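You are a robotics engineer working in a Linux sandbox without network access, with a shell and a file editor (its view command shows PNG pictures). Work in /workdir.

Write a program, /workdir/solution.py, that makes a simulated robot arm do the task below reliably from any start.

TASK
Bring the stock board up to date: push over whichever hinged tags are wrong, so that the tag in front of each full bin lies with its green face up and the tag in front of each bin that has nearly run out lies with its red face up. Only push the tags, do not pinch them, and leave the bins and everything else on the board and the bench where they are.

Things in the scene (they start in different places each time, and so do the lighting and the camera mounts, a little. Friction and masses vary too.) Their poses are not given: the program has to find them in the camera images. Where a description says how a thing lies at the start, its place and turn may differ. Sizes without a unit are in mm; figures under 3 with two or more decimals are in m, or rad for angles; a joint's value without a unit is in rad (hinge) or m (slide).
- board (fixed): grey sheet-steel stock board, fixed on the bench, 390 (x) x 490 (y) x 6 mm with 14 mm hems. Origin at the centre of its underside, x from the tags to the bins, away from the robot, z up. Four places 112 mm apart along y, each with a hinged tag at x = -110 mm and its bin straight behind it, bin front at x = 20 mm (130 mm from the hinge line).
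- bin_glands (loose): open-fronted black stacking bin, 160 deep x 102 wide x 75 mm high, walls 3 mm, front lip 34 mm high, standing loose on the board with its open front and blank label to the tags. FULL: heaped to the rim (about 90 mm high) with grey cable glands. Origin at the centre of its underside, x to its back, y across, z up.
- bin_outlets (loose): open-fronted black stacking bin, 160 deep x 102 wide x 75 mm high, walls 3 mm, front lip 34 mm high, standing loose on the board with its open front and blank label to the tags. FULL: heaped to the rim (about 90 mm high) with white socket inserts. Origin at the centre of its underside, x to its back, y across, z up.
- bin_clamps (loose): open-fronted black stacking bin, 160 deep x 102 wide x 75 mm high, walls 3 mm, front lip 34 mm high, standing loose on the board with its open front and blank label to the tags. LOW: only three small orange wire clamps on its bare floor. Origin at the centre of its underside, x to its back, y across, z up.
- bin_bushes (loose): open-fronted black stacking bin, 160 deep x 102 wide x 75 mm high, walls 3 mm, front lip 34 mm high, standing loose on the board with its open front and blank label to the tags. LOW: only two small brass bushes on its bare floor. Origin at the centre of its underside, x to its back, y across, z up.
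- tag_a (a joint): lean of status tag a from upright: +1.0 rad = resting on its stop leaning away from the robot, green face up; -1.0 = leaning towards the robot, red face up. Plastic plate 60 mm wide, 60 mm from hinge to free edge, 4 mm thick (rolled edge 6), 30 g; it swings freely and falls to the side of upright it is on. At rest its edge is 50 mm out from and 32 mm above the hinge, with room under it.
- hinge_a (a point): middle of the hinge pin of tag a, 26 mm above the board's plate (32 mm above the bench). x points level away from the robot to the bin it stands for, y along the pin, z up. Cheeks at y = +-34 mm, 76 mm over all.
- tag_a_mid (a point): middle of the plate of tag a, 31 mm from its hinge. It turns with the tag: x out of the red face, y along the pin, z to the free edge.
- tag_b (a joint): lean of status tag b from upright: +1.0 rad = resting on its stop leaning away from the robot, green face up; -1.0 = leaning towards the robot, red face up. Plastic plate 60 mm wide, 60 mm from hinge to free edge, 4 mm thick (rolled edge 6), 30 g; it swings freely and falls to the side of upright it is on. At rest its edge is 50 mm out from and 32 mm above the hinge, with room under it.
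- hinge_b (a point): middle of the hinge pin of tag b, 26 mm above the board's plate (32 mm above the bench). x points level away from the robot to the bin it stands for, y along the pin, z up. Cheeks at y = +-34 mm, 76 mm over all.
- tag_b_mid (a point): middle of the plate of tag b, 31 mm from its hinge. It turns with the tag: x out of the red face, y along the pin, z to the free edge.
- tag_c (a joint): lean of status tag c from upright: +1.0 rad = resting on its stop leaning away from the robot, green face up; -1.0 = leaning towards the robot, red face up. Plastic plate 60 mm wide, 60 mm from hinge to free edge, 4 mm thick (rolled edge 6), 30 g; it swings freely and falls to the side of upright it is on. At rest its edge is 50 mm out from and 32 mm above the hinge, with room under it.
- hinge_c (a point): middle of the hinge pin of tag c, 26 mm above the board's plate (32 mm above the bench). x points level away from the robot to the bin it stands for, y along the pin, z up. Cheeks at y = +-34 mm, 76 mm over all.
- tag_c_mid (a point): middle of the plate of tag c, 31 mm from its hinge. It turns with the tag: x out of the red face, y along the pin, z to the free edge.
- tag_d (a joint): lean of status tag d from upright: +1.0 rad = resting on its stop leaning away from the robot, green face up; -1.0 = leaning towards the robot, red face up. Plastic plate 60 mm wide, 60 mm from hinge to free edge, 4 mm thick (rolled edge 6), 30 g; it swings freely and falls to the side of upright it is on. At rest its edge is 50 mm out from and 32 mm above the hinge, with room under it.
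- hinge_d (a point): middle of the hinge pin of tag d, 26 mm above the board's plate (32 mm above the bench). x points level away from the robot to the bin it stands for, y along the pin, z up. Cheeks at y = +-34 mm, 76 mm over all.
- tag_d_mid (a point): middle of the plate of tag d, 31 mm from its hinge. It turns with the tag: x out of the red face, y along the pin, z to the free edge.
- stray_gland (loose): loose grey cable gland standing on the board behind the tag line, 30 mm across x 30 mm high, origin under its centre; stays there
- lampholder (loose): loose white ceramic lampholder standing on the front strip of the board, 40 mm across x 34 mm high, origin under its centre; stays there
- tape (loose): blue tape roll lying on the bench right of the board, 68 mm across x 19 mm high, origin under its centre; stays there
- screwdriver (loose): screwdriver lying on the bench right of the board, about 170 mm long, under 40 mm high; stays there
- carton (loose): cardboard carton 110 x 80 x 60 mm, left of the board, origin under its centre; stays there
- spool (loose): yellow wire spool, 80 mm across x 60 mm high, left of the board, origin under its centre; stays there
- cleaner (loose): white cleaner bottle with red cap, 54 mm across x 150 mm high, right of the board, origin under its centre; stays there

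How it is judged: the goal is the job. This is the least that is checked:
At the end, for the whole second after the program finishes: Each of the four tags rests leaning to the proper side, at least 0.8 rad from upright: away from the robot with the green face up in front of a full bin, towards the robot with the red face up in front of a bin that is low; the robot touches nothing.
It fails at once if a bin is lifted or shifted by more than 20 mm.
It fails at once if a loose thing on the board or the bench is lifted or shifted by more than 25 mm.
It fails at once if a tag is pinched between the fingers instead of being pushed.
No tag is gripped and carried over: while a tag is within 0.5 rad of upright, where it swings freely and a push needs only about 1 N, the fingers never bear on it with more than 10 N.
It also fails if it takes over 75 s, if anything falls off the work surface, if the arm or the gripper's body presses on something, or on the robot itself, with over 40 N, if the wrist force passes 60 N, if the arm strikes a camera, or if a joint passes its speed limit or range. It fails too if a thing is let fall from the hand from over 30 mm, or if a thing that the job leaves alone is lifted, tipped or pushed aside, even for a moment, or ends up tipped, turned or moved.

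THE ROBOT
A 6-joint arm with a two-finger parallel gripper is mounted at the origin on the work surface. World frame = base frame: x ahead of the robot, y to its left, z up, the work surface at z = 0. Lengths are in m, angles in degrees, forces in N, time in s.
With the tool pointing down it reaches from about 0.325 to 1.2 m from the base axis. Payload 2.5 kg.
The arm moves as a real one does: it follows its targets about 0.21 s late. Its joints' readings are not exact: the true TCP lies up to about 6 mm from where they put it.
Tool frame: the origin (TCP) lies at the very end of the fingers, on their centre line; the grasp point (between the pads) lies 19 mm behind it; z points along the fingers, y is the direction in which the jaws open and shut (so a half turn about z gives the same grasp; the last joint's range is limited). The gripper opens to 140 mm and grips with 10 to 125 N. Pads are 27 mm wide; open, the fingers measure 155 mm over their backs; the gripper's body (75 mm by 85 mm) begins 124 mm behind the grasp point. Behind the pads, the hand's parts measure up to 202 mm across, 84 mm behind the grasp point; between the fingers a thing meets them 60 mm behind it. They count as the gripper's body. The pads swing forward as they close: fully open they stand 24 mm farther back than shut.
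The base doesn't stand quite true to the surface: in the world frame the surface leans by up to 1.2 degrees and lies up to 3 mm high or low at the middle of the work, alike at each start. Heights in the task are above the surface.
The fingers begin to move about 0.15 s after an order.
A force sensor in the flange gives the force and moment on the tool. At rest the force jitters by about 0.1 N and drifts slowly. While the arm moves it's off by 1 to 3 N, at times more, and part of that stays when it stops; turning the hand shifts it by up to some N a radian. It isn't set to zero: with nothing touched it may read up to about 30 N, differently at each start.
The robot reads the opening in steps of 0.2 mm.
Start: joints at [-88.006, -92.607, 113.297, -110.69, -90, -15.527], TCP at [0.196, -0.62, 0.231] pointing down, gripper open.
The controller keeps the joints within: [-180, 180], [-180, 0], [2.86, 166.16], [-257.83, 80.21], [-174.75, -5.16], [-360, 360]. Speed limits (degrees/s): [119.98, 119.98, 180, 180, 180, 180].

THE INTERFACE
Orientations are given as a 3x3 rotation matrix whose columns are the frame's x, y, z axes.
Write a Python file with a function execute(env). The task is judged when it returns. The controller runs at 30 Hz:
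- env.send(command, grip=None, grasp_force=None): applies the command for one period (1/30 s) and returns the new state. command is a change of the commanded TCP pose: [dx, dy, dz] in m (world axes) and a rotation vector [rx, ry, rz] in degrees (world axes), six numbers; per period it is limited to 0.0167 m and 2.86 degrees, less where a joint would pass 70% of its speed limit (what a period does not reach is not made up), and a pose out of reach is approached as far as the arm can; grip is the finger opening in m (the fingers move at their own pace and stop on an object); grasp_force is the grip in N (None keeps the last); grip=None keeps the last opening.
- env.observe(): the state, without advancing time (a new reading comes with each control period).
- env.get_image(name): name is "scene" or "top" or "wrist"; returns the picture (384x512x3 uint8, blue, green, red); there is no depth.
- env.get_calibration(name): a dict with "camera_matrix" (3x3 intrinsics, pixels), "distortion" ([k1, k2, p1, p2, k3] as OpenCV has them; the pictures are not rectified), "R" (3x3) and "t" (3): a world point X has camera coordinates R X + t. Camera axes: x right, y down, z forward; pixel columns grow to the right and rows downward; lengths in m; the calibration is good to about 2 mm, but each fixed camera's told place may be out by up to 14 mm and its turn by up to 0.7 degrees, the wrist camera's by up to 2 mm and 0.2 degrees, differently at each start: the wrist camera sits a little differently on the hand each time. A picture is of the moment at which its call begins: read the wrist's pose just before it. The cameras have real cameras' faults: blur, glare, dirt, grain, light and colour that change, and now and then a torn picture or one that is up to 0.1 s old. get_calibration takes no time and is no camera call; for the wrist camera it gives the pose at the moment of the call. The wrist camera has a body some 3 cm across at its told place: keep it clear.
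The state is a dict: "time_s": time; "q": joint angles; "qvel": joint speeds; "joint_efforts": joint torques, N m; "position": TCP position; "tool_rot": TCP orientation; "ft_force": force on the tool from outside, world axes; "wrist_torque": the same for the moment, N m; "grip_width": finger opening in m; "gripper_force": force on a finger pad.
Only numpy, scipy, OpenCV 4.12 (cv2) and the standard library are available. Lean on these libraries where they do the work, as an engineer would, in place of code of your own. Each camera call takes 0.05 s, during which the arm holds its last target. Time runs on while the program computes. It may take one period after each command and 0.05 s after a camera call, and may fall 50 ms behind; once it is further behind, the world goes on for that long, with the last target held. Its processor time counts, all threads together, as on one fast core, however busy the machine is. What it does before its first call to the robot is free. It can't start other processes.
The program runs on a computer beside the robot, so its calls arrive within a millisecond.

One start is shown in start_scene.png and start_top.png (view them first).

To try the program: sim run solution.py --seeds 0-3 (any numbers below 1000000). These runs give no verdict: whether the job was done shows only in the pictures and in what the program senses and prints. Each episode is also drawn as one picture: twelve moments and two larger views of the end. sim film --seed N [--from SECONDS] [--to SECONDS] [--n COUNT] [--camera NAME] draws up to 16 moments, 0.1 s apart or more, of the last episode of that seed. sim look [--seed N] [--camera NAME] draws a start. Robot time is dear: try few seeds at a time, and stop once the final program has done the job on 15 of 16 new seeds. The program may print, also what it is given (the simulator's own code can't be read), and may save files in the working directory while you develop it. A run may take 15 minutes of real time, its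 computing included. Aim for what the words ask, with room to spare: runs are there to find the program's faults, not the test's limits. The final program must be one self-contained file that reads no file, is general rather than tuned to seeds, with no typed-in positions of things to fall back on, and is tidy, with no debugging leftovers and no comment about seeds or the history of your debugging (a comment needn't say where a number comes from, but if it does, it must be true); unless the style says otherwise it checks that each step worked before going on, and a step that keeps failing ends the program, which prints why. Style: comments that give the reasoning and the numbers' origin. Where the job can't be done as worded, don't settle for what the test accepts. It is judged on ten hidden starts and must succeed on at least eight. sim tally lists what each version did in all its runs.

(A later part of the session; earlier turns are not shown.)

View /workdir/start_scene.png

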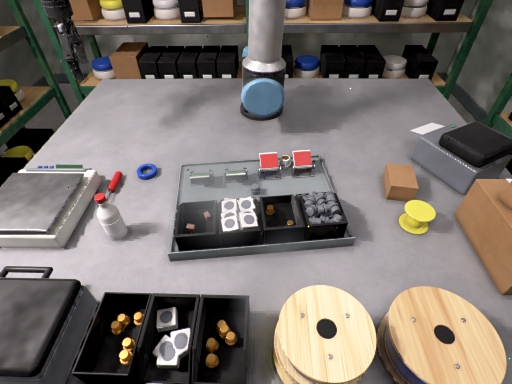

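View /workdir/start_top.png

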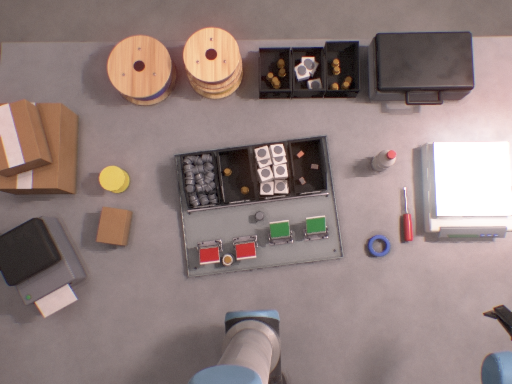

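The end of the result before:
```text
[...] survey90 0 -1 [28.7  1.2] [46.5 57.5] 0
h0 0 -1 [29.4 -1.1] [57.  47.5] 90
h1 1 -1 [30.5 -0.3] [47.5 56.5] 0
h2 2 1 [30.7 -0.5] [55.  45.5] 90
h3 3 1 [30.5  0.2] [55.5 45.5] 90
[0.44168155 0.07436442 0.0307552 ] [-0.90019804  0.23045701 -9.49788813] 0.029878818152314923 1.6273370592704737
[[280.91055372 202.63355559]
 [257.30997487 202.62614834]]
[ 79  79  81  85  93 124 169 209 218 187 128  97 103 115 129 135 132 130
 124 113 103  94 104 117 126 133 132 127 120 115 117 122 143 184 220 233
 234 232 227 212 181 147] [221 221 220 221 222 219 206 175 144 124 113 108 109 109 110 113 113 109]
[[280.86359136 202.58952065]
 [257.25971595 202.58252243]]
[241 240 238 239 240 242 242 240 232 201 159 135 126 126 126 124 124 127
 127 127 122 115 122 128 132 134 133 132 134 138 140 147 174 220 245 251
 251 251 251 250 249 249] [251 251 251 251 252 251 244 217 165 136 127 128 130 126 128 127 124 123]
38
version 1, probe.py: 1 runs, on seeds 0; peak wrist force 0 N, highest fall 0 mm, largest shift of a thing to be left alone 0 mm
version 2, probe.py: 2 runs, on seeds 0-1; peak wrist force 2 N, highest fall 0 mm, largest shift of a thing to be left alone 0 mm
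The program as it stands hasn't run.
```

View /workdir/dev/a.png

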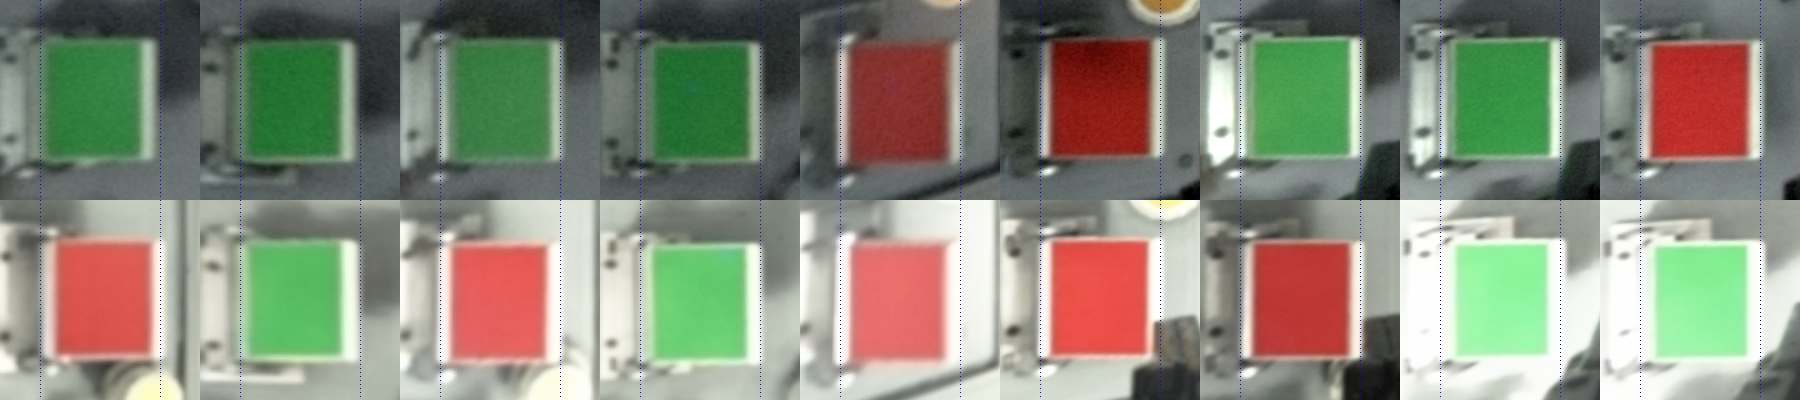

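```bash
cd /workdir; cat > solution.py <<'E'
"""Bring the stock board up to date by pushing over the tags that are wrong.

1. The top camera finds the row of tags roughly.
2. The wrist camera sweeps the row. Its pictures give the hinge line in the arm's own
   coordinates (which takes out most of the arm's reading error), the side each tag lies
   on, and which bins are full.
3. Each wrong tag is measured from close by and pushed over with the back of one finger.
   The hand stays shut throughout, so nothing can get between the fingers.
4. Each push, and at the end the whole row, is checked with the wrist camera.

Row frame: origin in the middle of the hinge line, x to the bins, y along the pins, z up.
A tag's side is +1 (leaning away, green up) or -1 (leaning to the robot, red up).
Lengths are in m and angles in rad.
"""
import itertools

import cv2
import numpy as np
from scipy.optimize import least_squares
from scipy.spatial.transform import Rotation

GREEN, RED = 1, -1
COLOUR = {GREEN: "green", RED: "red"}

# From the task's description.
RATE = 30.0
SLOT_Y = 0.112 * np.array([1.5, 0.5, -0.5, -1.5])   # the four places, left to right
HINGE_Z = 0.032                 # above the bench
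REST_LEAN = 1.0
HALF_PLATE = 0.002
RIM_RADIUS = 0.003              # the rolled edge is 6 mm thick ...
RIM_ARM = 0.060 - RIM_RADIUS    # ... and ends 60 mm from the hinge
FINGER_THICKNESS = 0.0075       # (155 mm over the backs - 140 mm opening) / 2
FULL_BINS = 2

# The coloured part of a tag, measured in wrist pictures.
FACE_ARM = 0.030                # from the hinge to its centre
FACE_SIZE = np.array([0.048, 0.057])    # from hinge to rim, along the pin

# Fingertip heights, above the hinge line.
SURVEY_Z = 0.23     # two neighbouring tags and their bins fit in the picture above the fingers
HOVER_Z = 0.09      # 30 mm over an upright tag, 26 mm over a heaped bin
ENTRY_Z = 0.012     # 19 mm under the resting rim, yet 4 mm higher than the lampholder's top

ENTRY_GAP = 0.010   # between finger and rim on the way down
AIM_ERROR = 0.003   # allowed for either way; far and close views agreed to about 1 mm
FORCE_LIMIT = 7.0   # N: over the sensor's 1 to 3 N error in motion, under the 10 N allowed
SETTLE_S = 0.4      # the arm's 0.21 s lag, plus a picture up to 0.1 s old, plus a margin
TRIES = 3
LAST_PUSH_S = 62.0  # a push begun later might not be done and checked within the 75 s


class StepFailed(Exception):
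    """A step could not be done; the message says why."""


# ---------------------------------------------------------------- geometry

class View:
    """One picture with the pose of the camera that took it."""

    def __init__(self, env, name):
        calibration = env.get_calibration(name)
        self.image = env.get_image(name)
        self.K, self.distortion, self.R, self.t = (
            np.asarray(calibration[key], float)
            for key in ("camera_matrix", "distortion", "R", "t"))
        self.centre = -self.R.T @ self.t

    def project(self, points):
        pixels, _ = cv2.projectPoints(points.reshape(-1, 3), cv2.Rodrigues(self.R)[0],
                                      self.t, self.K, self.distortion)
        return pixels.reshape(*points.shape[:-1], 2)

    def at_height(self, pixels, z):
        """The world points at height z that are seen at these pixels."""
        flat = cv2.undistortPoints(np.asarray(pixels, float).reshape(-1, 1, 2),
                                   self.K, self.distortion).reshape(-1, 2)
        rays = np.column_stack([flat, np.ones(len(flat))]) @ self.R
        return self.centre + rays * (z - self.centre[2]) / rays[:, 2:]

    def sample(self, grid):
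        """The picture resampled at a grid of world points."""
        pixels = self.project(grid).astype(np.float32)
        return cv2.remap(self.image, pixels, None, cv2.INTER_LINEAR).astype(np.float32)


class Row:
    """Pose of the hinge line. Roll is the rise along the row, as the bench may lean."""

    def __init__(self, x, y, z, yaw, roll=0.0):
        self.origin, self.yaw, self.roll = np.array([x, y, z]), yaw, roll
        self.axes = Rotation.from_euler("xz", [roll, yaw]).as_matrix()

    def point(self, x, y, z):
        return np.stack(np.broadcast_arrays(x, y, z), axis=-1) @ self.axes.T + self.origin

    def face_point(self, slot, side, out=0.0, along=0.0):
        """A point on the upper face of a resting tag, counted from the face's centre."""
        sin, cos, arm = np.sin(REST_LEAN), np.cos(REST_LEAN), FACE_ARM + out
        return self.point(side * (arm * sin - HALF_PLATE * cos), SLOT_Y[slot] + along,
                          arm * cos + HALF_PLATE * sin)

    def shifted(self, offset):
        return Row(*(self.origin + offset), self.yaw, self.roll)

    def hand_rotation(self):
        """Fingers down and jaws along x, so that the flat back of one finger faces the tag."""
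        return Rotation.from_euler("xz", [np.pi, self.yaw - np.pi / 2])


# ---------------------------------------------------------------- vision

def find_faces(view):
    """Tag-sized red and green patches, as (x + iy in the world, side)."""
    # Ratios of channels do not depend on exposure; the offset keeps noise in the dark out.
    b, g, r = cv2.split(cv2.GaussianBlur(view.image, (0, 0), 1).astype(np.float32) + 8)
    masks = {GREEN: g - np.maximum(r, b) > 0.15 * g,
             # The second test drops orange things (carton, clamps, brass).
             RED: (r - np.maximum(g, b) > 0.3 * r) & (g - b < 0.3 * (r - b))}
    faces = []
    for side, mask in masks.items():
        contours, _ = cv2.findContours(mask.astype(np.uint8), cv2.RETR_EXTERNAL,
                                       cv2.CHAIN_APPROX_NONE)
        for contour in contours:
            if len(contour) < 20:
                continue
            outline = view.at_height(contour, HINGE_Z + FACE_ARM * np.cos(REST_LEAN))
            centre, size, _ = cv2.minAreaRect(outline[:, :2].astype(np.float32))
            # From above a face measures about 40 x 57 mm.
            if 0.025 < min(size) < 0.060 and 0.042 < max(size) < 0.075:
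                faces.append((complex(*centre), side))
    return faces


def match_row(faces):
    """The row that explains patches at the most places, and the number of those places."""
    best, best_score = None, (0, 0.0)
    seen = np.array([place for place, _ in faces])
    sides = np.array([side for _, side in faces])
    model = (sides * FACE_ARM * np.sin(REST_LEAN))[:, None] + 1j * SLOT_Y   # [patch, slot]
    for i, j in itertools.permutations(range(len(faces)), 2):
        for m, n in itertools.combinations(range(len(SLOT_Y)), 2):
            span, model_span = seen[j] - seen[i], model[j, n] - model[i, m]
            yaw = np.angle(span / model_span)
            # The bins are on the far side of the tags, which settles the half turn.
            if abs(abs(span) - abs(model_span)) > 0.02 or abs(yaw) > np.pi / 3:
                continue
            turned = np.exp(1j * yaw) * model
            origin = (seen[i] - turned[i, m] + seen[j] - turned[j, n]) / 2
            misses = np.abs(origin + turned - seen[:, None]).min(axis=0)
            hits = misses[misses < 0.015]
            score = (len(hits), -hits.sum())
            if score > best_score:
                best, best_score = Row(origin.real, origin.imag, HINGE_Z, yaw), score
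    return best, best_score[0]


def measure_face(view, row, slot, side):
    """Pixel of the face's centre, or None unless the whole face is seen resting on that side."""
    step, half = 0.001, 0.048       # the window leaves about 20 mm round the face
    ticks = np.arange(-half, half + step / 2, step)
    patch = view.sample(row.face_point(slot, side, *np.meshgrid(ticks, ticks)))
    b, g, r = cv2.split(cv2.GaussianBlur(patch, (0, 0), 1))
    own, other = (g, r) if side == GREEN else (r, g)
    chroma = own - np.maximum(other, b)
    core = np.ix_(np.abs(ticks) < 0.012, np.abs(ticks) < 0.012)
    level = np.median(chroma[core])
    if level < max(6.0, 0.12 * np.median(own[core])):
        return None
    # A blurred edge lies where the colour has fallen to half.
    contours, _ = cv2.findContours((chroma > level / 2).astype(np.uint8), cv2.RETR_EXTERNAL,
                                   cv2.CHAIN_APPROX_NONE)
    contour = max(contours, key=cv2.contourArea)
    size = np.array(cv2.boundingRect(contour)[2:]) * step
    area = cv2.contourArea(contour) * step ** 2
    if np.abs(size - FACE_SIZE).max() > 0.007 or area < 0.8 * size.prod():
        return None
    centre = np.array(cv2.minAreaRect(contour)[0]) * step - half
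    return view.project(row.face_point(slot, side, *centre))


def fit_row(views, row):
    """Refine the row on all the faces in these views; return it with the tags' sides."""
    sightings = []
    for view, slot, side in itertools.product(views, range(len(SLOT_Y)), COLOUR):
        # The camera sees only the two tags next to it whole and clear of the fingers.
        if abs((view.centre - row.origin) @ row.axes[:, 1] - SLOT_Y[slot]) < 0.09:
            pixel = measure_face(view, row, slot, side)
            if pixel is not None:
                sightings.append((view, slot, side, pixel))
    states = sorted({(slot, side) for _, slot, side, _ in sightings})
    if [slot for slot, _ in states] != list(range(len(SLOT_Y))):
        raise StepFailed("the wrist camera did not make out all four tags")

    def misses(pose):
        trial = Row(*pose)
        return np.concatenate([view.project(trial.face_point(slot, side)) - pixel
                               for view, slot, side, pixel in sightings])

    fit = least_squares(misses, [*row.origin, row.yaw, row.roll], loss="soft_l1", x_scale="jac")
    if np.percentile(np.abs(fit.fun), 80) > 2.0:    # pixels; one is about 1.2 mm
        raise StepFailed("the tags seen do not fit the board's layout")
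    return Row(*fit.x), [side for _, side in states]


def bin_clutter(view, row, slot):
    """Local contrast that two thirds of a bin's inside exceed, in grey levels.

    A heap has edges everywhere, while a low bin is mostly smooth floor. Unlike
    brightness, this also holds for grey parts and for a floor that catches the light.
    """
    # The bin spans x = 130..290 mm and is 96 mm wide inside. Sampling half-way between
    # floor and heap, 15 to 20 mm in from the walls, keeps the bin's own rims out.
    x, y = np.meshgrid(np.arange(0.150, 0.270, 0.002), np.arange(-0.032, 0.033, 0.002))
    grey = view.sample(row.point(x, SLOT_Y[slot] + y, 0.020)).mean(axis=2)
    grey = cv2.GaussianBlur(grey, (0, 0), 1)        # against grain
    spread = cv2.morphologyEx(grey, cv2.MORPH_GRADIENT, np.ones((7, 7), np.uint8))
    return np.percentile(spread, 33)


def read_bins(views, row):
    """The side each tag should lie on."""
    along = np.array([(view.centre - row.origin) @ row.axes[:, 1] for view in views])
    clutter = np.array([np.median([bin_clutter(view, row, slot)
                                   for view, y in zip(views, along) if abs(y - slot_y) < 0.09])
                        for slot, slot_y in enumerate(SLOT_Y)])
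    ranked = np.sort(clutter)[::-1]
    print("bin clutter, left to right:", np.round(clutter, 1))
    if ranked[FULL_BINS - 1] < 1.6 * ranked[FULL_BINS]:
        raise StepFailed("full and low bins could not be told apart")
    return [GREEN if value >= ranked[FULL_BINS - 1] else RED for value in clutter]


# ---------------------------------------------------------------- motion

class Arm:
    """Tracks the commanded pose, and moves slowly enough that no command is cut short."""

    def __init__(self, env):
        self.env = env
        self.state = env.observe()
        self.position = np.array(self.state["position"])
        self.rotation = Rotation.from_matrix(self.state["tool_rot"])
        self.peak_force = 0.0

    def step(self, position, rotation):
        turn = (rotation * self.rotation.inv()).as_rotvec(degrees=True)
        self.state = self.env.send(np.r_[position - self.position, turn],
                                   grip=0.0, grasp_force=20.0)
        self.position, self.rotation = position, rotation

    def follow(self, points, speed=0.25, rotation=None, settle=0.0, force_zero=None):
        """Go through the points with a smooth start and stop, at this mean speed.

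        Given a force_zero, stop and return False if the force departs from it.
        """
        path = np.vstack([self.position, points])
        distance = np.r_[0.0, np.cumsum(np.linalg.norm(np.diff(path, axis=0), axis=1))]
        start = self.rotation
        turn = np.zeros(3) if rotation is None else (rotation * start.inv()).as_rotvec()
        # At 0.8 rad/s mean, the peak is 2.4 of the 2.86 degrees allowed per period.
        steps = int(RATE * max(distance[-1] / speed, np.linalg.norm(turn) / 0.8, 0.3)) + 1
        for i in range(1, steps + 1 + round(settle * RATE)):
            share = 0.5 - 0.5 * np.cos(np.pi * min(i / steps, 1.0))
            position = np.array([np.interp(share * distance[-1], distance, c) for c in path.T])
            self.step(position, Rotation.from_rotvec(share * turn) * start)
            if force_zero is not None:
                force = np.linalg.norm(self.state["ft_force"] - force_zero)
                self.peak_force = max(self.peak_force, force)
                if force > FORCE_LIMIT:
                    # The arm lags its target: take back what it has not yet done.
                    self.step(np.array(self.state["position"]), self.rotation)
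                    return False
        return True

    def go(self, position, rotation=None):
        """Move through free space, come to rest and check that the arm got there."""
        self.follow(position, rotation=rotation, settle=SETTLE_S)
        if np.linalg.norm(self.state["position"] - position) > 0.003:
            raise StepFailed(f"the arm did not reach {np.round(position, 3)}")

    def camera_over(self, row, x, y, tip_z):
        """Put the wrist camera over (x, y) of the row, with the fingertips at tip_z."""
        calibration, state = self.env.get_calibration("wrist"), self.env.observe()
        camera = -np.transpose(calibration["R"]) @ calibration["t"]
        in_tool = np.transpose(state["tool_rot"]) @ (camera - state["position"])
        sideways = row.hand_rotation().apply(in_tool * [1, 1, 0])
        self.go(row.point(x, y, tip_z) - sideways, row.hand_rotation())


# ---------------------------------------------------------------- the job

def locate_roughly(env):
    """Three tags are enough to aim the sweep, which then has to find all four."""
    faces, places = [], 0
    for _ in range(2 * TRIES):
        faces += find_faces(View(env, "top"))
        row, places = match_row(faces)
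        if places == len(SLOT_Y):
            break
    if places < 3:
        raise StepFailed("the top camera did not find the row of tags")
    return row


def survey(env, arm, row):
    """Sweep the row; return its pose, the sides the tags lie on, and those they should."""
    # Between the places and beyond both ends, so each tag is seen from either side and its
    # height follows. The sweep starts on the right, where the arm comes from.
    stations = 0.112 * np.arange(-2, 3)
    # Every try looks from another distance to the bins, which moves any glare.
    for x in (0.08, 0.12, 0.05):
        views, faces = [], []
        for y in stations:
            arm.camera_over(row, x, y, SURVEY_Z)
            views += [View(env, "wrist"), View(env, "wrist")]   # one may be torn
            faces += find_faces(views[-1])
        stations = stations[::-1]
        try:
            found, places = match_row(faces)
            if places < len(SLOT_Y):
                raise StepFailed("the wrist camera did not find four tags in a row")
            row = found
            row, sides = fit_row(views, row)
            return row, sides, read_bins(views, row)
        except StepFailed as failure:
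            reason = failure
            print("survey:", reason)
    raise reason


def inspect_tag(env, arm, row, slot, camera_x):
    """Look at one tag from close by; return its side and the row moved to fit it."""
    # Further tries shift the camera, in case of glare or dirt on the lens.
    for shift in (0.0, 0.025, -0.025):
        # With the camera 30 mm to the left, the fingers stay clear of the tag in the picture.
        arm.camera_over(row, camera_x + shift, SLOT_Y[slot] - 0.03, HOVER_Z)
        views = [View(env, "wrist") for _ in range(3)]
        for side in COLOUR:
            expected = row.face_point(slot, side)
            pixels = [(view, measure_face(view, row, slot, side)) for view in views]
            offsets = [view.at_height(pixel, expected[2])[0] - expected
                       for view, pixel in pixels if pixel is not None]
            if len(offsets) >= 2:
                offset = np.median(offsets, axis=0)
                # Any more, and the tag is not on its stop or the survey was wrong.
                if np.linalg.norm(offset) < 0.007:
                    return side, row.shifted(offset)
    raise StepFailed(f"tag {slot + 1} was not seen resting on either stop")


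def push_over(arm, row, slot, side):
    """Push a tag that lies on `side` past upright, from where it falls by itself.

    The resting rim must rise 1.56 mm for each mm it is pushed in (tan 1 rad), so a level
    push would jam on friction above 0.64. The finger therefore rises with the rim, and
    friction can only help.
    """
    def tip(out, height):
        """TCP for the finger's back `out` from the hinge on the tag's side."""
        return row.point(side * (out + FINGER_THICKNESS), SLOT_Y[slot], height)

    rim_out = RIM_ARM * np.sin(REST_LEAN) + RIM_RADIUS
    # A straight rise along the rim's tangent meets the rim anywhere within the aiming
    # error. Then comes the rim's own arc, with the tip at least 9 mm under the rim, on to
    # 0.3 rad past upright.
    lean = np.linspace(REST_LEAN, -0.3, 27)
    arc_start_z = ENTRY_Z + 2 * AIM_ERROR * np.tan(REST_LEAN)
    arc = tip(RIM_ARM * np.sin(lean) + RIM_RADIUS - AIM_ERROR,
              RIM_ARM * (np.cos(lean) - np.cos(REST_LEAN)) + arc_start_z)

    entry = rim_out + ENTRY_GAP
    arm.go(tip(entry, 0.05))        # 16 mm higher than the resting tag
    zero = np.array(arm.state["ft_force"])      # the sensor is not zeroed, and drifts
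    arm.peak_force = 0.0
    # The pauses let the lagging arm reach each corner instead of cutting it.
    free = (arm.follow(tip(entry, ENTRY_Z), 0.04, settle=0.1, force_zero=zero)
            and arm.follow(tip(rim_out + AIM_ERROR, ENTRY_Z), 0.02, settle=0.2, force_zero=zero)
            and arm.follow(arc, 0.045, settle=0.3, force_zero=zero))
    print(f"tag {slot + 1}: push {'done' if free else 'stopped'}, "
          f"peak force {arm.peak_force:.1f} N")
    # Back off the tag, then straight up.
    away = arm.position + side * 0.005 * row.axes[:, 0]
    arm.follow([away, np.r_[away[:2], tip(0.0, HOVER_Z)[2]]], 0.12)


def correct_tag(env, arm, row, slot, wanted):
    side, local = inspect_tag(env, arm, row, slot, -wanted * 0.04)
    for _ in range(TRIES):
        if side == wanted:
            return
        if env.observe()["time_s"] > LAST_PUSH_S:
            raise StepFailed(f"no time is left to push tag {slot + 1}")
        push_over(arm, local, slot, side)
        side, local = inspect_tag(env, arm, row, slot, 0.0)
    if side != wanted:
        raise StepFailed(f"tag {slot + 1} did not go over in {TRIES} pushes")


def check_row(env, arm, row, wanted):
    """Look at all four tags once more, two at a time, from well above them."""
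    for pair in ((0, 1), (2, 3)):
        arm.camera_over(row, 0.0, SLOT_Y[list(pair)].mean(), SURVEY_Z)
        views = [View(env, "wrist"), View(env, "wrist")]
        for slot in pair:
            if all(measure_face(view, row, slot, wanted[slot]) is None for view in views):
                correct_tag(env, arm, row, slot, wanted[slot])


def execute(env):
    arm = Arm(env)
    try:
        row = locate_roughly(env)
        row, sides, wanted = survey(env, arm, row)
        print("tags 1 to 4, left to right:", *(COLOUR[side] for side in sides))
        print("they should be:", *(COLOUR[side] for side in wanted))
        if arm.state["grip_width"] > 0.002:
            raise StepFailed("the hand did not shut")
        for slot in range(len(SLOT_Y)):
            if sides[slot] != wanted[slot]:
                correct_tag(env, arm, row, slot, wanted[slot])
        check_row(env, arm, row, wanted)
        print("done: all four tags were seen lying on the proper side")
    except StepFailed as failure:
        # Every failure is raised with the fingers at hover height or above.
        print("stopped:", failure)
E
cat > dev/wrap.py <<'E'


import pickle as _pk
_execute=execute
class _Rec:
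    def __init__(s,e): s.e=e; s.im=[]; s.log=[]
    def __getattr__(s,n): return getattr(s.e,n)
    def get_image(s,n):
        c=s.e.get_calibration(n); st=s.e.observe(); i=s.e.get_image(n); s.im.append((n,i,c,st)); return i
    def send(s,*a,**k):
        st=s.e.send(*a,**k); s.log.append(st); return st
_insp=inspect_tag
def inspect_tag(env,arm,row,slot,x):
    sd,l=_insp(env,arm,row,slot,x); print('  insp',slot,sd,np.round((l.origin-row.origin)@row.axes*1e3,1),'t',round(env.observe()['time_s'],1)); return sd,l
_fit=fit_row
def fit_row(v,r):
    r2,s=_fit(v,r); print('  row',r2.origin.round(4),np.degrees([r2.yaw,r2.roll]).round(2)); return r2,s
def execute(env):
    r=_Rec(env)
    try: _execute(r)
    finally:
        k=int(abs(r.im[0][3]['ft_force'][0])*1e4); print('rec',k); _pk.dump((r.im,r.log),open('dev/r_%d.pk'%k,'wb'))
E
cat > dev/toptest.py <<'E'
import sys;sys.path.insert(0,'.')
from solution import *
import pickle,glob,time
d=pickle.load(open(glob.glob('dev/p0*')[0],'rb'))
class E:
    def __init__(s,i): s.i=i
    def get_image(s,n): return s.i
    def get_calibration(s,n): return d['top'][0]
crops=[]
for f in sorted(glob.glob('pics/look_*')):
    v=View(E(cv2.imread(f)),'top'); F=find_faces(v); r,n=match_row(F); print(f,len(F),n,r.origin.round(3),round(np.degrees(r.yaw)))
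    x,y=np.meshgrid(np.arange(.31,-.13,-.002),np.arange(.27,-.27,-.002),indexing='ij'); crops.append(v.sample(r.point(x,y,0.)).astype(np.uint8))
cv2.imwrite('dev/a.png',np.vstack([np.hstack(crops[i:i+6]) for i in range(0,36,6)]))
E
python3 dev/toptest.py
```

View /workdir/dev/a.png

```text
pics/look_1.png 4 4 [ 0.466 -0.014  0.032] 10
pics/look_10.png 4 4 [0.499 0.118 0.032] -5
pics/look_11.png 4 4 [ 0.532 -0.01   0.032] 5
pics/look_12.png 4 4 [ 0.497 -0.013  0.032] -11
pics/look_13.png 4 4 [ 0.425 -0.123  0.032] -3
pics/look_14.png 4 4 [ 0.516 -0.054  0.032] -5
pics/look_15.png 4 4 [ 0.512 -0.017  0.032] -10
pics/look_16.png 4 4 [ 0.481 -0.042  0.032] -9
pics/look_17.png 5 4 [ 0.499 -0.024  0.032] 0
pics/look_18.png 5 4 [0.467 0.116 0.032] -8
pics/look_19.png 4 4 [0.48  0.036 0.032] 3
pics/look_2.png 4 4 [ 0.469 -0.049  0.032] -10
pics/look_20.png 4 4 [ 0.504 -0.052  0.032] -10
pics/look_21.png 4 4 [ 0.465 -0.099  0.032] -3
pics/look_22.png 4 4 [ 0.471 -0.053  0.032] -1
pics/look_23.png 4 4 [ 0.485 -0.024  0.032] 2
pics/look_24.png 4 4 [ 0.482 -0.096  0.032] -5
pics/look_25.png 4 4 [ 0.472 -0.066  0.032] -11
pics/look_26.png 4 4 [0.468 0.021 0.032] -4
pics/look_27.png 4 4 [ 0.447 -0.085  0.032] 4
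pics/look_28.png 5 4 [0.49  0.033 0.032] -2
pics/look_29.png 4 4 [ 0.484 -0.011  0.032] -3
pics/look_3.png 5 4 [ 0.496 -0.012  0.032] -1
pics/look_30.png 4 4 [0.492 0.    0.032] -7
pics/look_31.png 4 4 [ 0.455 -0.013  0.032] 2
pics/look_32.png 4 4 [ 0.463 -0.081  0.032] 9
pics/look_33.png 4 4 [0.463 0.116 0.032] -4
pics/look_34.png 5 4 [0.484 0.017 0.032] 4
pics/look_35.png 4 4 [ 0.451 -0.021  0.032] 1
pics/look_36.png 4 4 [0.485 0.011 0.032] -4
pics/look_4.png 4 4 [0.496 0.002 0.032] -10
pics/look_5.png 4 4 [0.506 0.055 0.032] -5
pics/look_6.png 4 4 [0.466 0.025 0.032] -3
pics/look_7.png 4 4 [ 0.525 -0.016  0.032] -10
pics/look_8.png 3 3 [ 0.47  -0.044  0.032] -10
pics/look_9.png 4 4 [ 0.466 -0.004  0.032] -8
```

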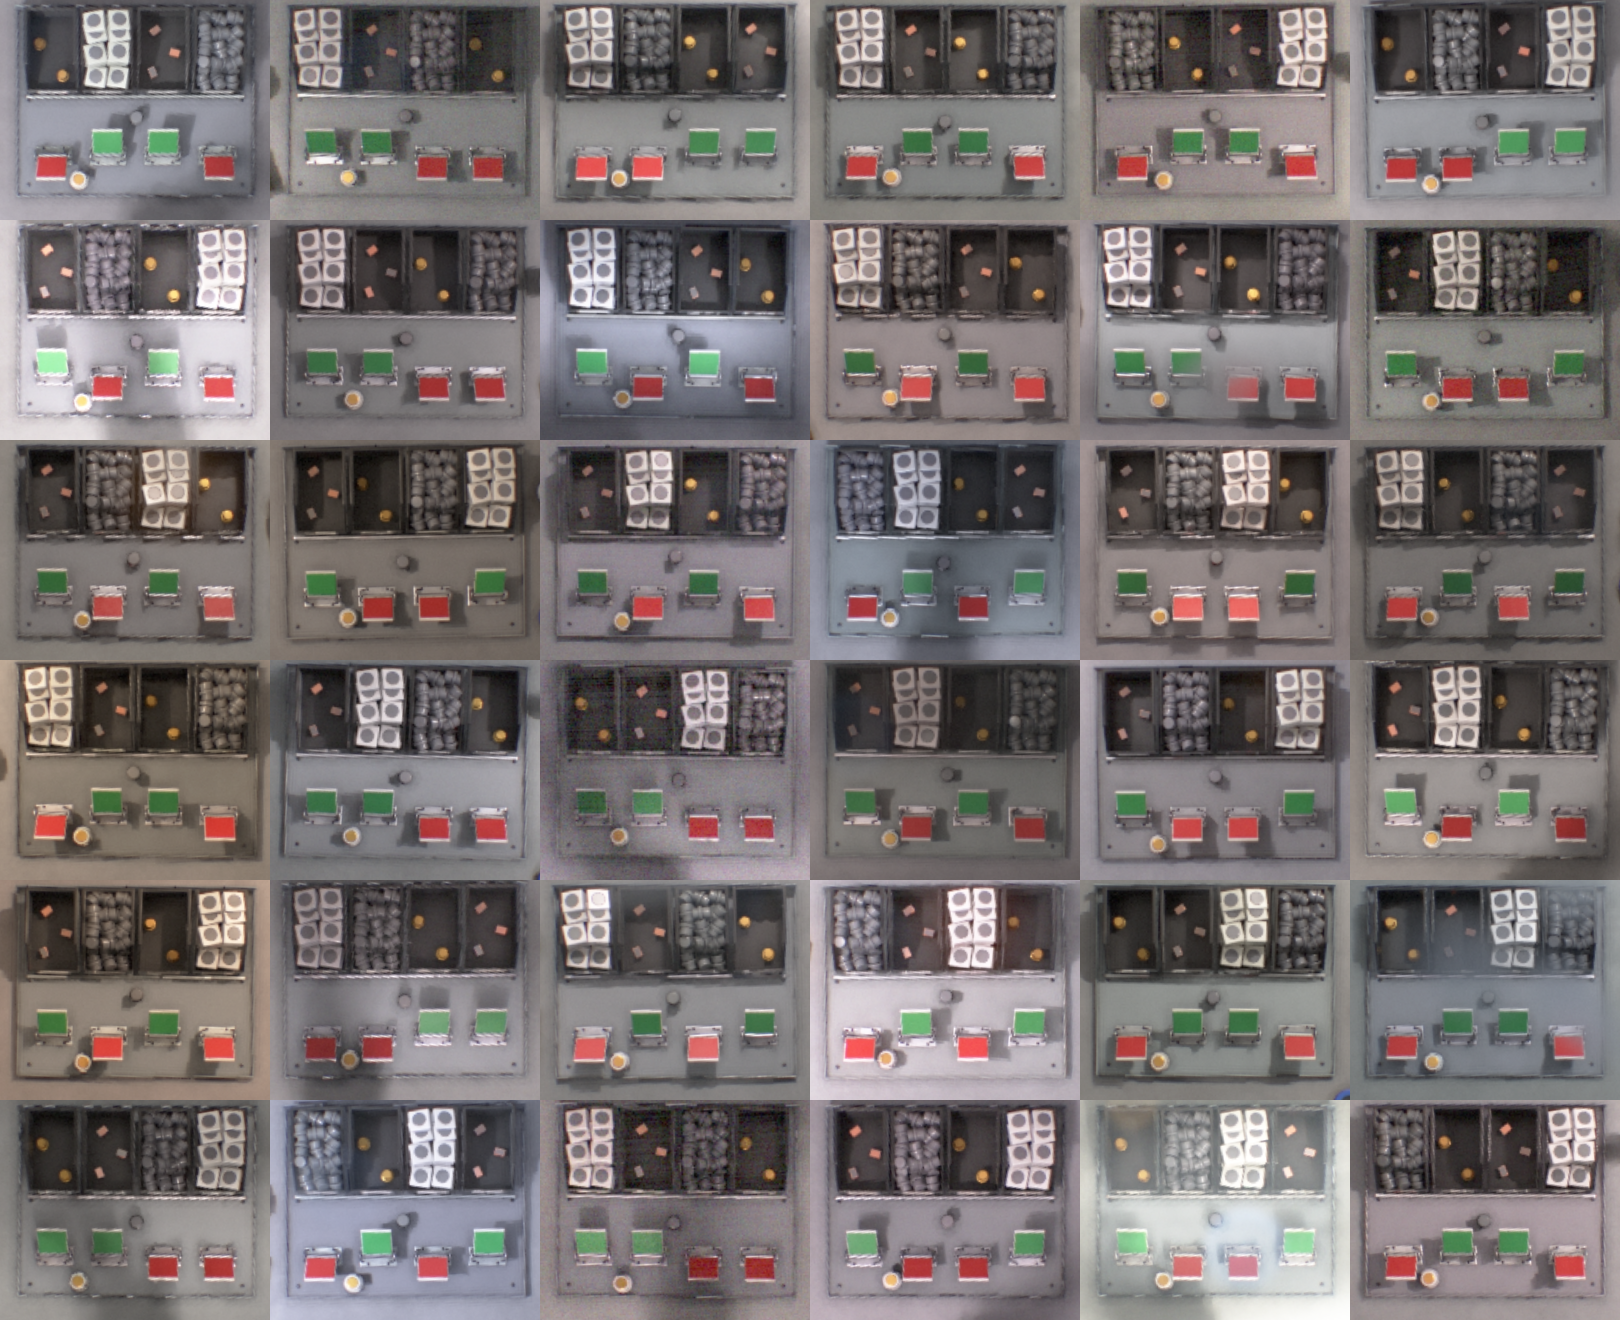

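```bash
cd /workdir; python3 - <<'E'
s=open('solution.py').read()
s=s.replace('''    # Ratios of channels do not depend on exposure; the offset keeps noise in the dark out.
    b, g, r = cv2.split(cv2.GaussianBlur(view.image, (0, 0), 1).astype(np.float32) + 8)
    masks = {GREEN: g - np.maximum(r, b) > 0.15 * g,
''','''    # Most of the picture is grey bench, so dividing by the median takes out a colour cast.
    # Ratios of channels do not depend on exposure; the offset keeps noise in the dark out.
    image = cv2.GaussianBlur(view.image, (0, 0), 1).astype(np.float32) + 8
    b, g, r = cv2.split(image / np.median(image[::8, ::8], axis=(0, 1)))
    masks = {GREEN: g - np.maximum(r, b) > 0.12 * g,
''').replace("> 0.3 * r) &","> 0.2 * r) &")
s=s.replace('''        # With the camera 30 mm to the left, the fingers stay clear of the tag in the picture.
        arm.camera_over(row, camera_x + shift, SLOT_Y[slot] - 0.03, HOVER_Z)''','''        arm.camera_over(row, camera_x + shift, SLOT_Y[slot], HOVER_Z)''')
open('solution.py','w').write(s)
E
python3 dev/toptest.py | awk '{print $2,$3}' | sort | uniq -c; cat solution.py dev/wrap.py > devrun.py; sim run devrun.py --seeds 0
```

```text
     30 4 4
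      6 5 4
seed 0: ran (39.8 s, 0.22 s of it while the program computed)
  peaks (forces smoothed over 0.04 s; joint_speed as a share of its limit): {'wrist_N': 2.32, 'joint_speed': 0.4}
  printed:
      row [0.4417 0.0749 0.0276] [-9.42 -2.14]
    bin clutter, left to right: [53.8 67.9 15.  17.6]
    tags 1 to 4, left to right: red red green green
    they should be: green green red red
      insp 0 -1 [ 0.8 -2.  -0.1] t 8.4
    tag 1: push done, peak force 2.4 N
      insp 0 1 [ 0.9 -2.  -0.1] t 14.3
      insp 1 -1 [-0.4 -1.  -0. ] t 15.4
    tag 2: push done, peak force 2.1 N
      insp 1 1 [-0.5 -0.9 -0. ] t 21.3
      insp 2 1 [-0.4 -0.5 -0. ] t 22.4
    tag 3: push done, peak force 2.2 N
      insp 2 -1 [-0.4  0.5  0. ] t 28.3
      insp 3 1 [-0.8  1.   0. ] t 29.4
    tag 4: push done, peak force 1.8 N
      insp 3 -1 [-0.4  1.5  0.1] t 35.3
    done: all four tags were seen lying on the proper side
    rec 66297
seed 0 drawn, picture: /workdir/pics/film_4_0.png
1 run
```

View /workdir/pics/film_4_0.png

```bash
cd /workdir; sim film --seed 0 --from 10 --to 13.6 --n 16 --camera wrist; sim tally; python3 - <<'E'
import pickle,numpy as np,cv2
im,log=pickle.load(open('dev/r_66297.pk','rb'))
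w=[i[1] for i in im if i[0]=='wrist']
L=w[0:10:2]+[w[10]]
cv2.imwrite('dev/a.png',np.vstack([np.hstack(L[:3]),np.hstack(L[3:])]))
for s in log:
    if 9<s['time_s']<13.8 and round(s['time_s']*30)%3==0: print(round(s['time_s'],2),(s['position']*1e3).round(1),s['ft_force'].round(1),s['gripper_force'])
E
```

View /workdir/dev/a.png

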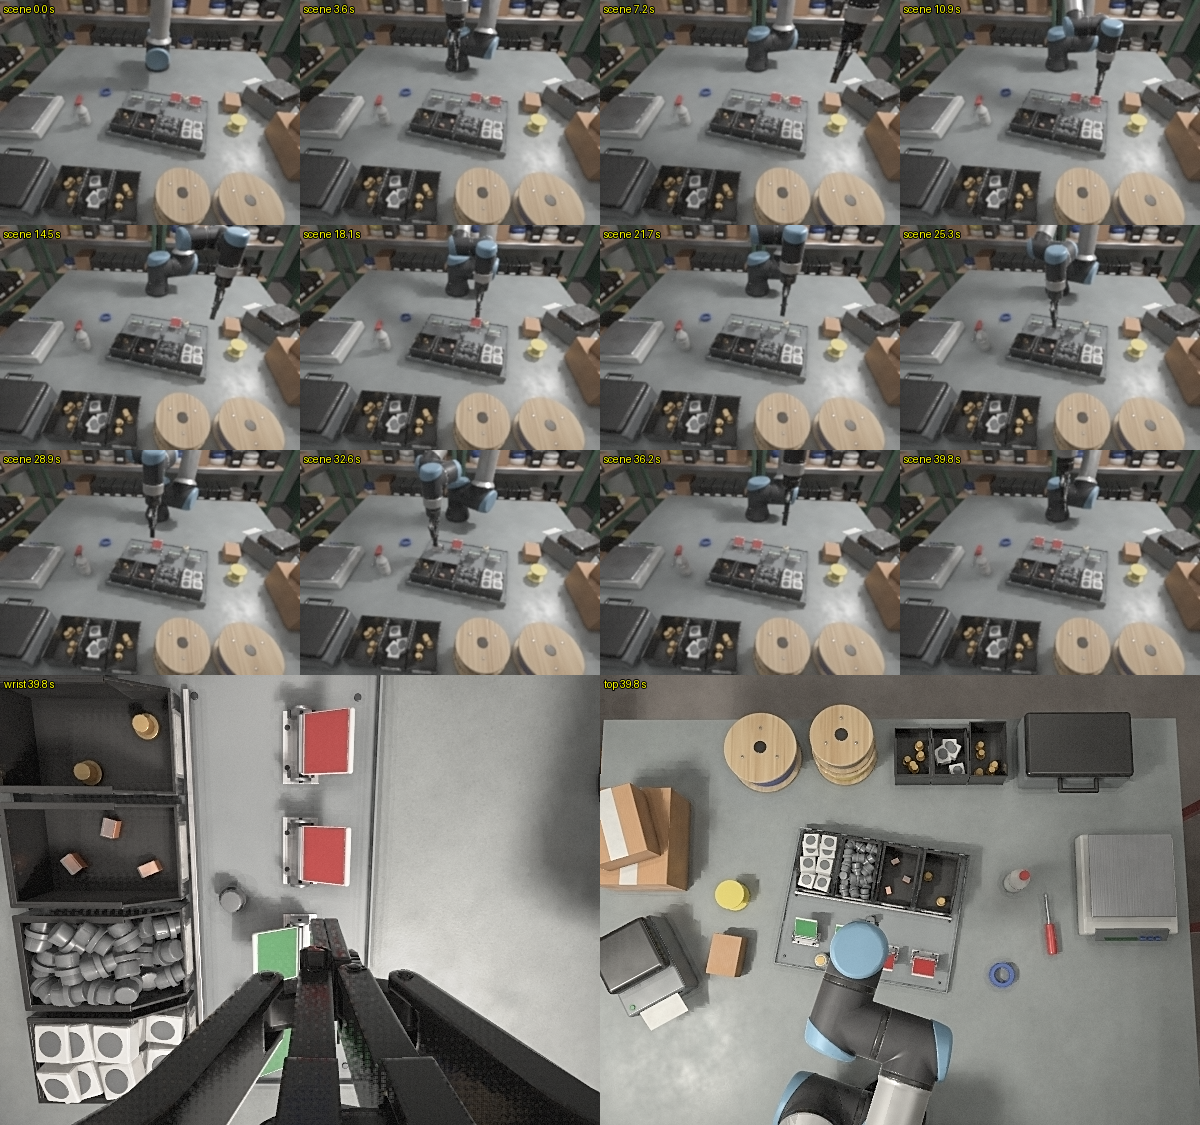

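```text
picture: /workdir/pics/part_0_0.png
version 1, probe.py: 1 runs, on seeds 0; peak wrist force 0 N, highest fall 0 mm, largest shift of a thing to be left alone 0 mm
version 2, probe.py: 2 runs, on seeds 0-1; peak wrist force 2 N, highest fall 0 mm, largest shift of a thing to be left alone 0 mm
version 3, devrun.py: 1 runs, on seeds 0; peak wrist force 2 N, highest fall 0 mm, largest shift of a thing to be left alone 0 mm
The program as it stands hasn't run.
9.09 [403.6 254.   72.8] [  8.6  10.7 -20.5] 0.0
9.19 [402.9 252.4  71.8] [  9.5  10.5 -20.1] 0.0
9.29 [402.6 251.8  71.5] [  9.8  11.1 -20.1] 0.0
9.39 [402.6 251.5  70.9] [  9.3  11.6 -20.1] 0.0
9.49 [402.5 251.4  69.3] [  9.6  11.  -20.6] 0.0
9.59 [402.6 251.3  66.4] [  9.6  11.  -19.7] 0.0
9.69 [402.5 251.1  62. ] [  9.8  10.6 -20.4] 0.0
9.79 [402.5 250.9  56.7] [  9.   11.3 -20.3] 0.0
9.89 [402.4 250.7  51. ] [  8.4  10.4 -19.9] 0.0
9.99 [402.3 250.5  45.4] [  8.6  11.2 -21. ] 0.0
10.09 [402.3 250.3  40.5] [  9.7  11.7 -20. ] 0.0
10.19 [402.2 250.1  37. ] [  9.6  11.4 -20.4] 0.0
10.29 [402.2 250.   34.8] [  9.7  10.4 -20.7] 0.0
10.39 [402.3 250.   33.9] [  9.2  11.2 -20.8] 0.0
10.49 [403.1 249.9  33.5] [  9.1  11.2 -20.7] 0.0
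10.59 [405.  249.6  33.4] [  9.6  11.4 -20.1] 0.0
10.69 [407.  249.2  33.3] [  9.9  11.2 -20.1] 0.0
10.79 [408.2 249.   33.3] [  8.8  10.9 -20.2] 0.0
10.89 [408.8 248.9  33.3] [  9.1  11.2 -19.7] 0.0
10.99 [409.1 248.9  33.4] [  9.   11.6 -20.8] 0.0
11.09 [409.4 248.8  33.9] [  8.9  11.1 -20.8] 0.0
11.19 [410.3 248.7  35.2] [  8.5  11.3 -21.3] 0.0
11.29 [411.7 248.6  37.3] [  8.1  10.7 -21.4] 0.0
11.39 [413.6 248.4  40.2] [  8.7  11.1 -20.7] 0.22010059095919132
11.49 [416.1 248.1  43.8] [  8.3  11.4 -21.6] 0.19705080427229404
11.59 [419.3 247.7  47.9] [  8.8  11.6 -20.1] 0.11607855325564742
11.69 [423.4 247.2  52.2] [  8.9  10.5 -20.1] 0.0944765517488122
11.79 [428.2 246.6  56.3] [  9.3  11.1 -21.3] 0.08058239473029971
11.89 [433.7 245.8  60.1] [ 10.1  10.4 -21. ] 0.06743625272065401
11.99 [439.7 245.   63.3] [  9.2  11.  -20.9] 0.053305698093026876
12.09 [446.  244.   65.7] [  9.7  11.4 -20.2] 0.03967882948927581
12.19 [452.3 243.   67.3] [  9.4  10.9 -21. ] 0.02694545080885291
12.29 [458.3 242.1  68.2] [  9.   11.6 -20.6] 0.016138905775733292
12.39 [463.8 241.2  68.4] [  8.7  11.1 -20.9] 0.006760355463484302
12.49 [468.6 240.3  68.2] [ 10.1  11.7 -20.1] 0.0
12.59 [472.6 239.7  67.7] [  9.3  11.9 -20.6] 0.0
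12.69 [475.6 239.1  67.1] [  9.1  11.1 -20.7] 0.0
12.79 [477.5 238.8  66.7] [  9.9  11.9 -20.8] 0.0
12.89 [478.5 238.6  66.4] [  9.5  10.9 -20.4] 0.0
12.99 [478.9 238.5  66.3] [  9.7  10.6 -20.1] 0.0
13.09 [479.1 238.5  66.3] [  9.8  11.  -20.3] 0.0
13.19 [478.  238.7  66.5] [ 10.   11.1 -20.8] 0.0
13.29 [475.8 238.9  70.7] [  9.2  10.7 -22.4] 0.0
13.39 [474.9 239.2  81.7] [  9.6  10.9 -21. ] 0.0
13.49 [474.9 239.3  95. ] [  8.4  11.6 -20.2] 0.0
13.59 [474.8 240.6 104.2] [ 10.1   9.  -20.2] 0.0
13.69 [474.  251.3 108.4] [ 10.2   9.5 -20. ] 0.0
13.79 [473.  273.5 110.3] [  8.6   9.8 -19.6] 0.0
```

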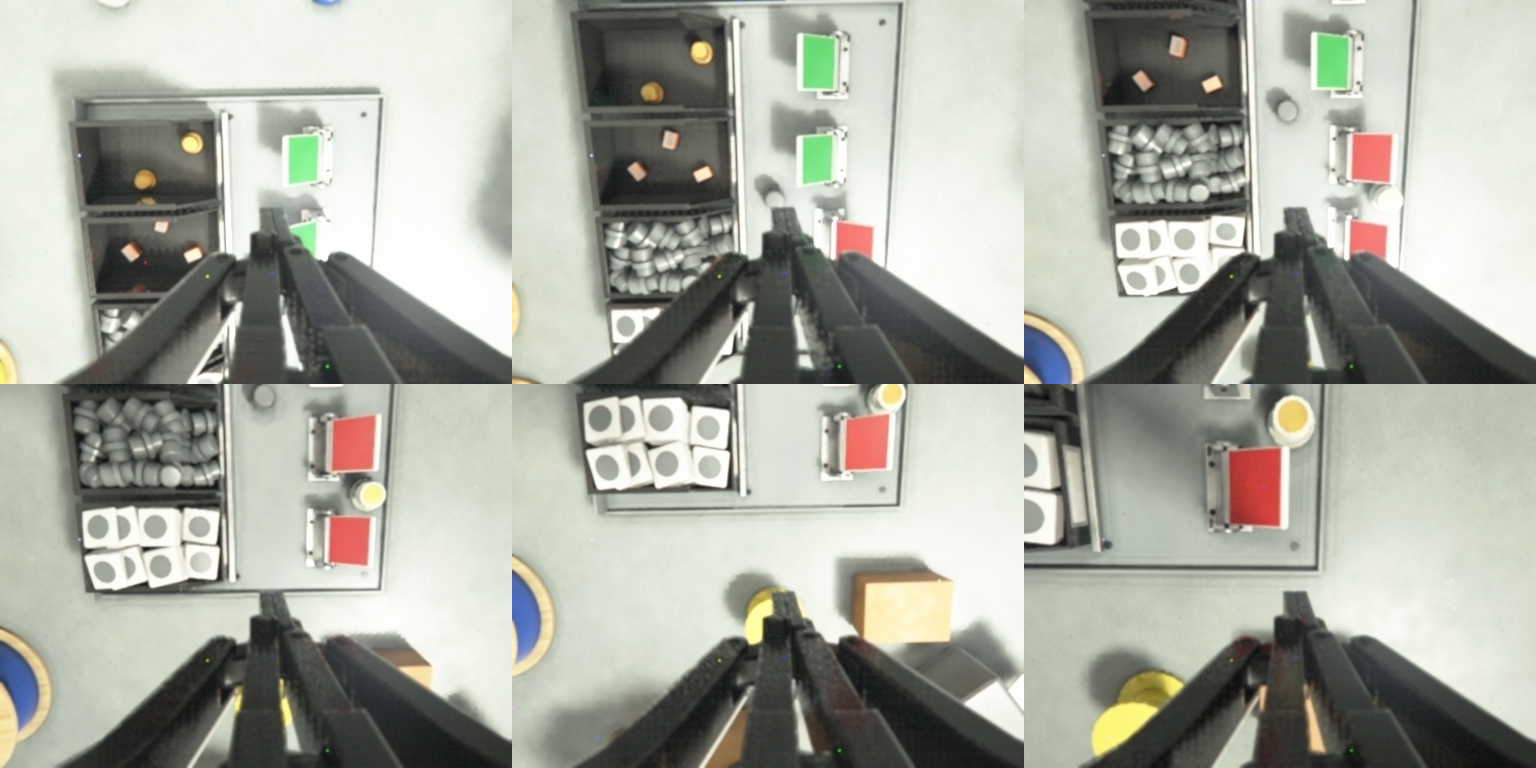

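```bash
cd /workdir; sim run devrun.py --seeds 1,8,13,27
```

View /workdir/pics/part_0_0.png

```text
seed 1: ran (26.22 s, 0.13 s of it while the program computed)
  peaks (forces smoothed over 0.04 s; joint_speed as a share of its limit): {'wrist_N': 2.34, 'joint_speed': 0.38}
  printed:
      row [ 0.4592 -0.0012  0.0286] [9.17 1.8 ]
    bin clutter, left to right: [ 3.7 30.1  5.4 26.1]
    tags 1 to 4, left to right: red green green red
    they should be: red green red green
      insp 2 1 [ 0. -1.  0.] t 8.9
    tag 3: push done, peak force 1.6 N
      insp 2 -1 [-0.4 -0.   0. ] t 14.8
      insp 3 -1 [ 1.6  0.5 -0. ] t 15.9
    tag 4: push done, peak force 1.7 N
      insp 3 1 [ 0.9 -0.   0. ] t 21.8
    done: all four tags were seen lying on the proper side
    rec 16695
seed 8: ran (40.04 s, 0.59 s of it while the program computed)
  peaks (forces smoothed over 0.04 s; joint_speed as a share of its limit): {'wrist_N': 2.36, 'joint_speed': 0.42}
  printed:
      row [0.4295 0.0836 0.0295] [6.17 0.42]
    bin clutter, left to right: [12.4 69.1 13.  64.8]
    tags 1 to 4, left to right: green red green red
    they should be: red green red green
      insp 0 1 [ 0. -3.  0.] t 8.8
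    tag 1: push done, peak force 2.7 N
      insp 0 -1 [ 0.4 -2.5  0. ] t 14.7
      insp 1 -1 [-0.8 -1.5  0. ] t 15.8
    tag 2: push done, peak force 1.6 N
      insp 1 1 [-0.9 -2.   0. ] t 21.7
      insp 2 1 [ 0.  -0.5  0. ] t 22.7
    tag 3: push done, peak force 1.6 N
      insp 2 -1 [ 0. -0.  0.] t 28.6
      insp 3 -1 [ 0.4  1.  -0. ] t 29.7
    tag 4: push done, peak force 2.2 N
      insp 3 1 [ 0.   0.5 -0. ] t 35.6
    done: all four tags were seen lying on the proper side
    rec 3794
seed 13: ran (25.92 s, 0.2 s of it while the program computed)
  peaks (forces smoothed over 0.04 s; joint_speed as a share of its limit): {'wrist_N': 2.39, 'joint_speed': 0.37}
  printed:
      row [0.4797 0.1338 0.0294] [-5.24  1.71]
    bin clutter, left to right: [73.3 13.5 67.  12.9]
    tags 1 to 4, left to right: green green red red
    they should be: green red green red
      insp 1 1 [-0.4 -1.   0. ] t 8.9
    tag 2: push done, peak force 1.6 N
      insp 1 -1 [-0.4 -0.5  0. ] t 14.8
      insp 2 -1 [ 0.4  0.  -0. ] t 15.9
    tag 3: push done, peak force 2.3 N
      insp 2 1 [ 0.   0.5 -0. ] t 21.7
    done: all four tags were seen lying on the proper side
    rec 35346
seed 27: ran (48.44 s, 0.26 s of it while the program computed)
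  peaks (forces smoothed over 0.04 s; joint_speed as a share of its limit): {'wrist_N': 2.41, 'joint_speed': 0.39}
  printed:
    survey: the wrist camera did not make out all four tags
    survey: the wrist camera did not make out all four tags
      row [ 0.4506 -0.0733  0.0308] [-3.41  1.84]
    bin clutter, left to right: [15.6 75.2 27.4 10.8]
    tags 1 to 4, left to right: green red red green
    they should be: red green green red
      insp 0 1 [-0.4 -2.5  0.1] t 17.2
    tag 1: push done, peak force 2.1 N
      insp 0 -1 [ 0.4 -2.5  0.1] t 23.1
      insp 1 -1 [-0.8 -1.   0. ] t 24.2
    tag 2: push done, peak force 1.8 N
      insp 1 1 [-0.9 -1.5  0. ] t 30.1
      insp 2 -1 [-0.4 -0.5  0. ] t 31.1
    tag 3: push done, peak force 2.2 N
      insp 2 1 [-0.4  0.  -0. ] t 37.0
      insp 3 1 [-0. -0.  0.] t 38.1
    tag 4: push done, peak force 2.1 N
      insp 3 -1 [-0. -0.  0.] t 44.0
    done: all four tags were seen lying on the proper side
    rec 35061
seed 1 drawn, picture: /workdir/pics/film_8_1.png
seed 8 drawn, picture: /workdir/pics/film_8_8.png
seed 13 drawn, picture: /workdir/pics/film_8_13.png
seed 27 drawn, picture: /workdir/pics/film_8_27.png
4 run
```

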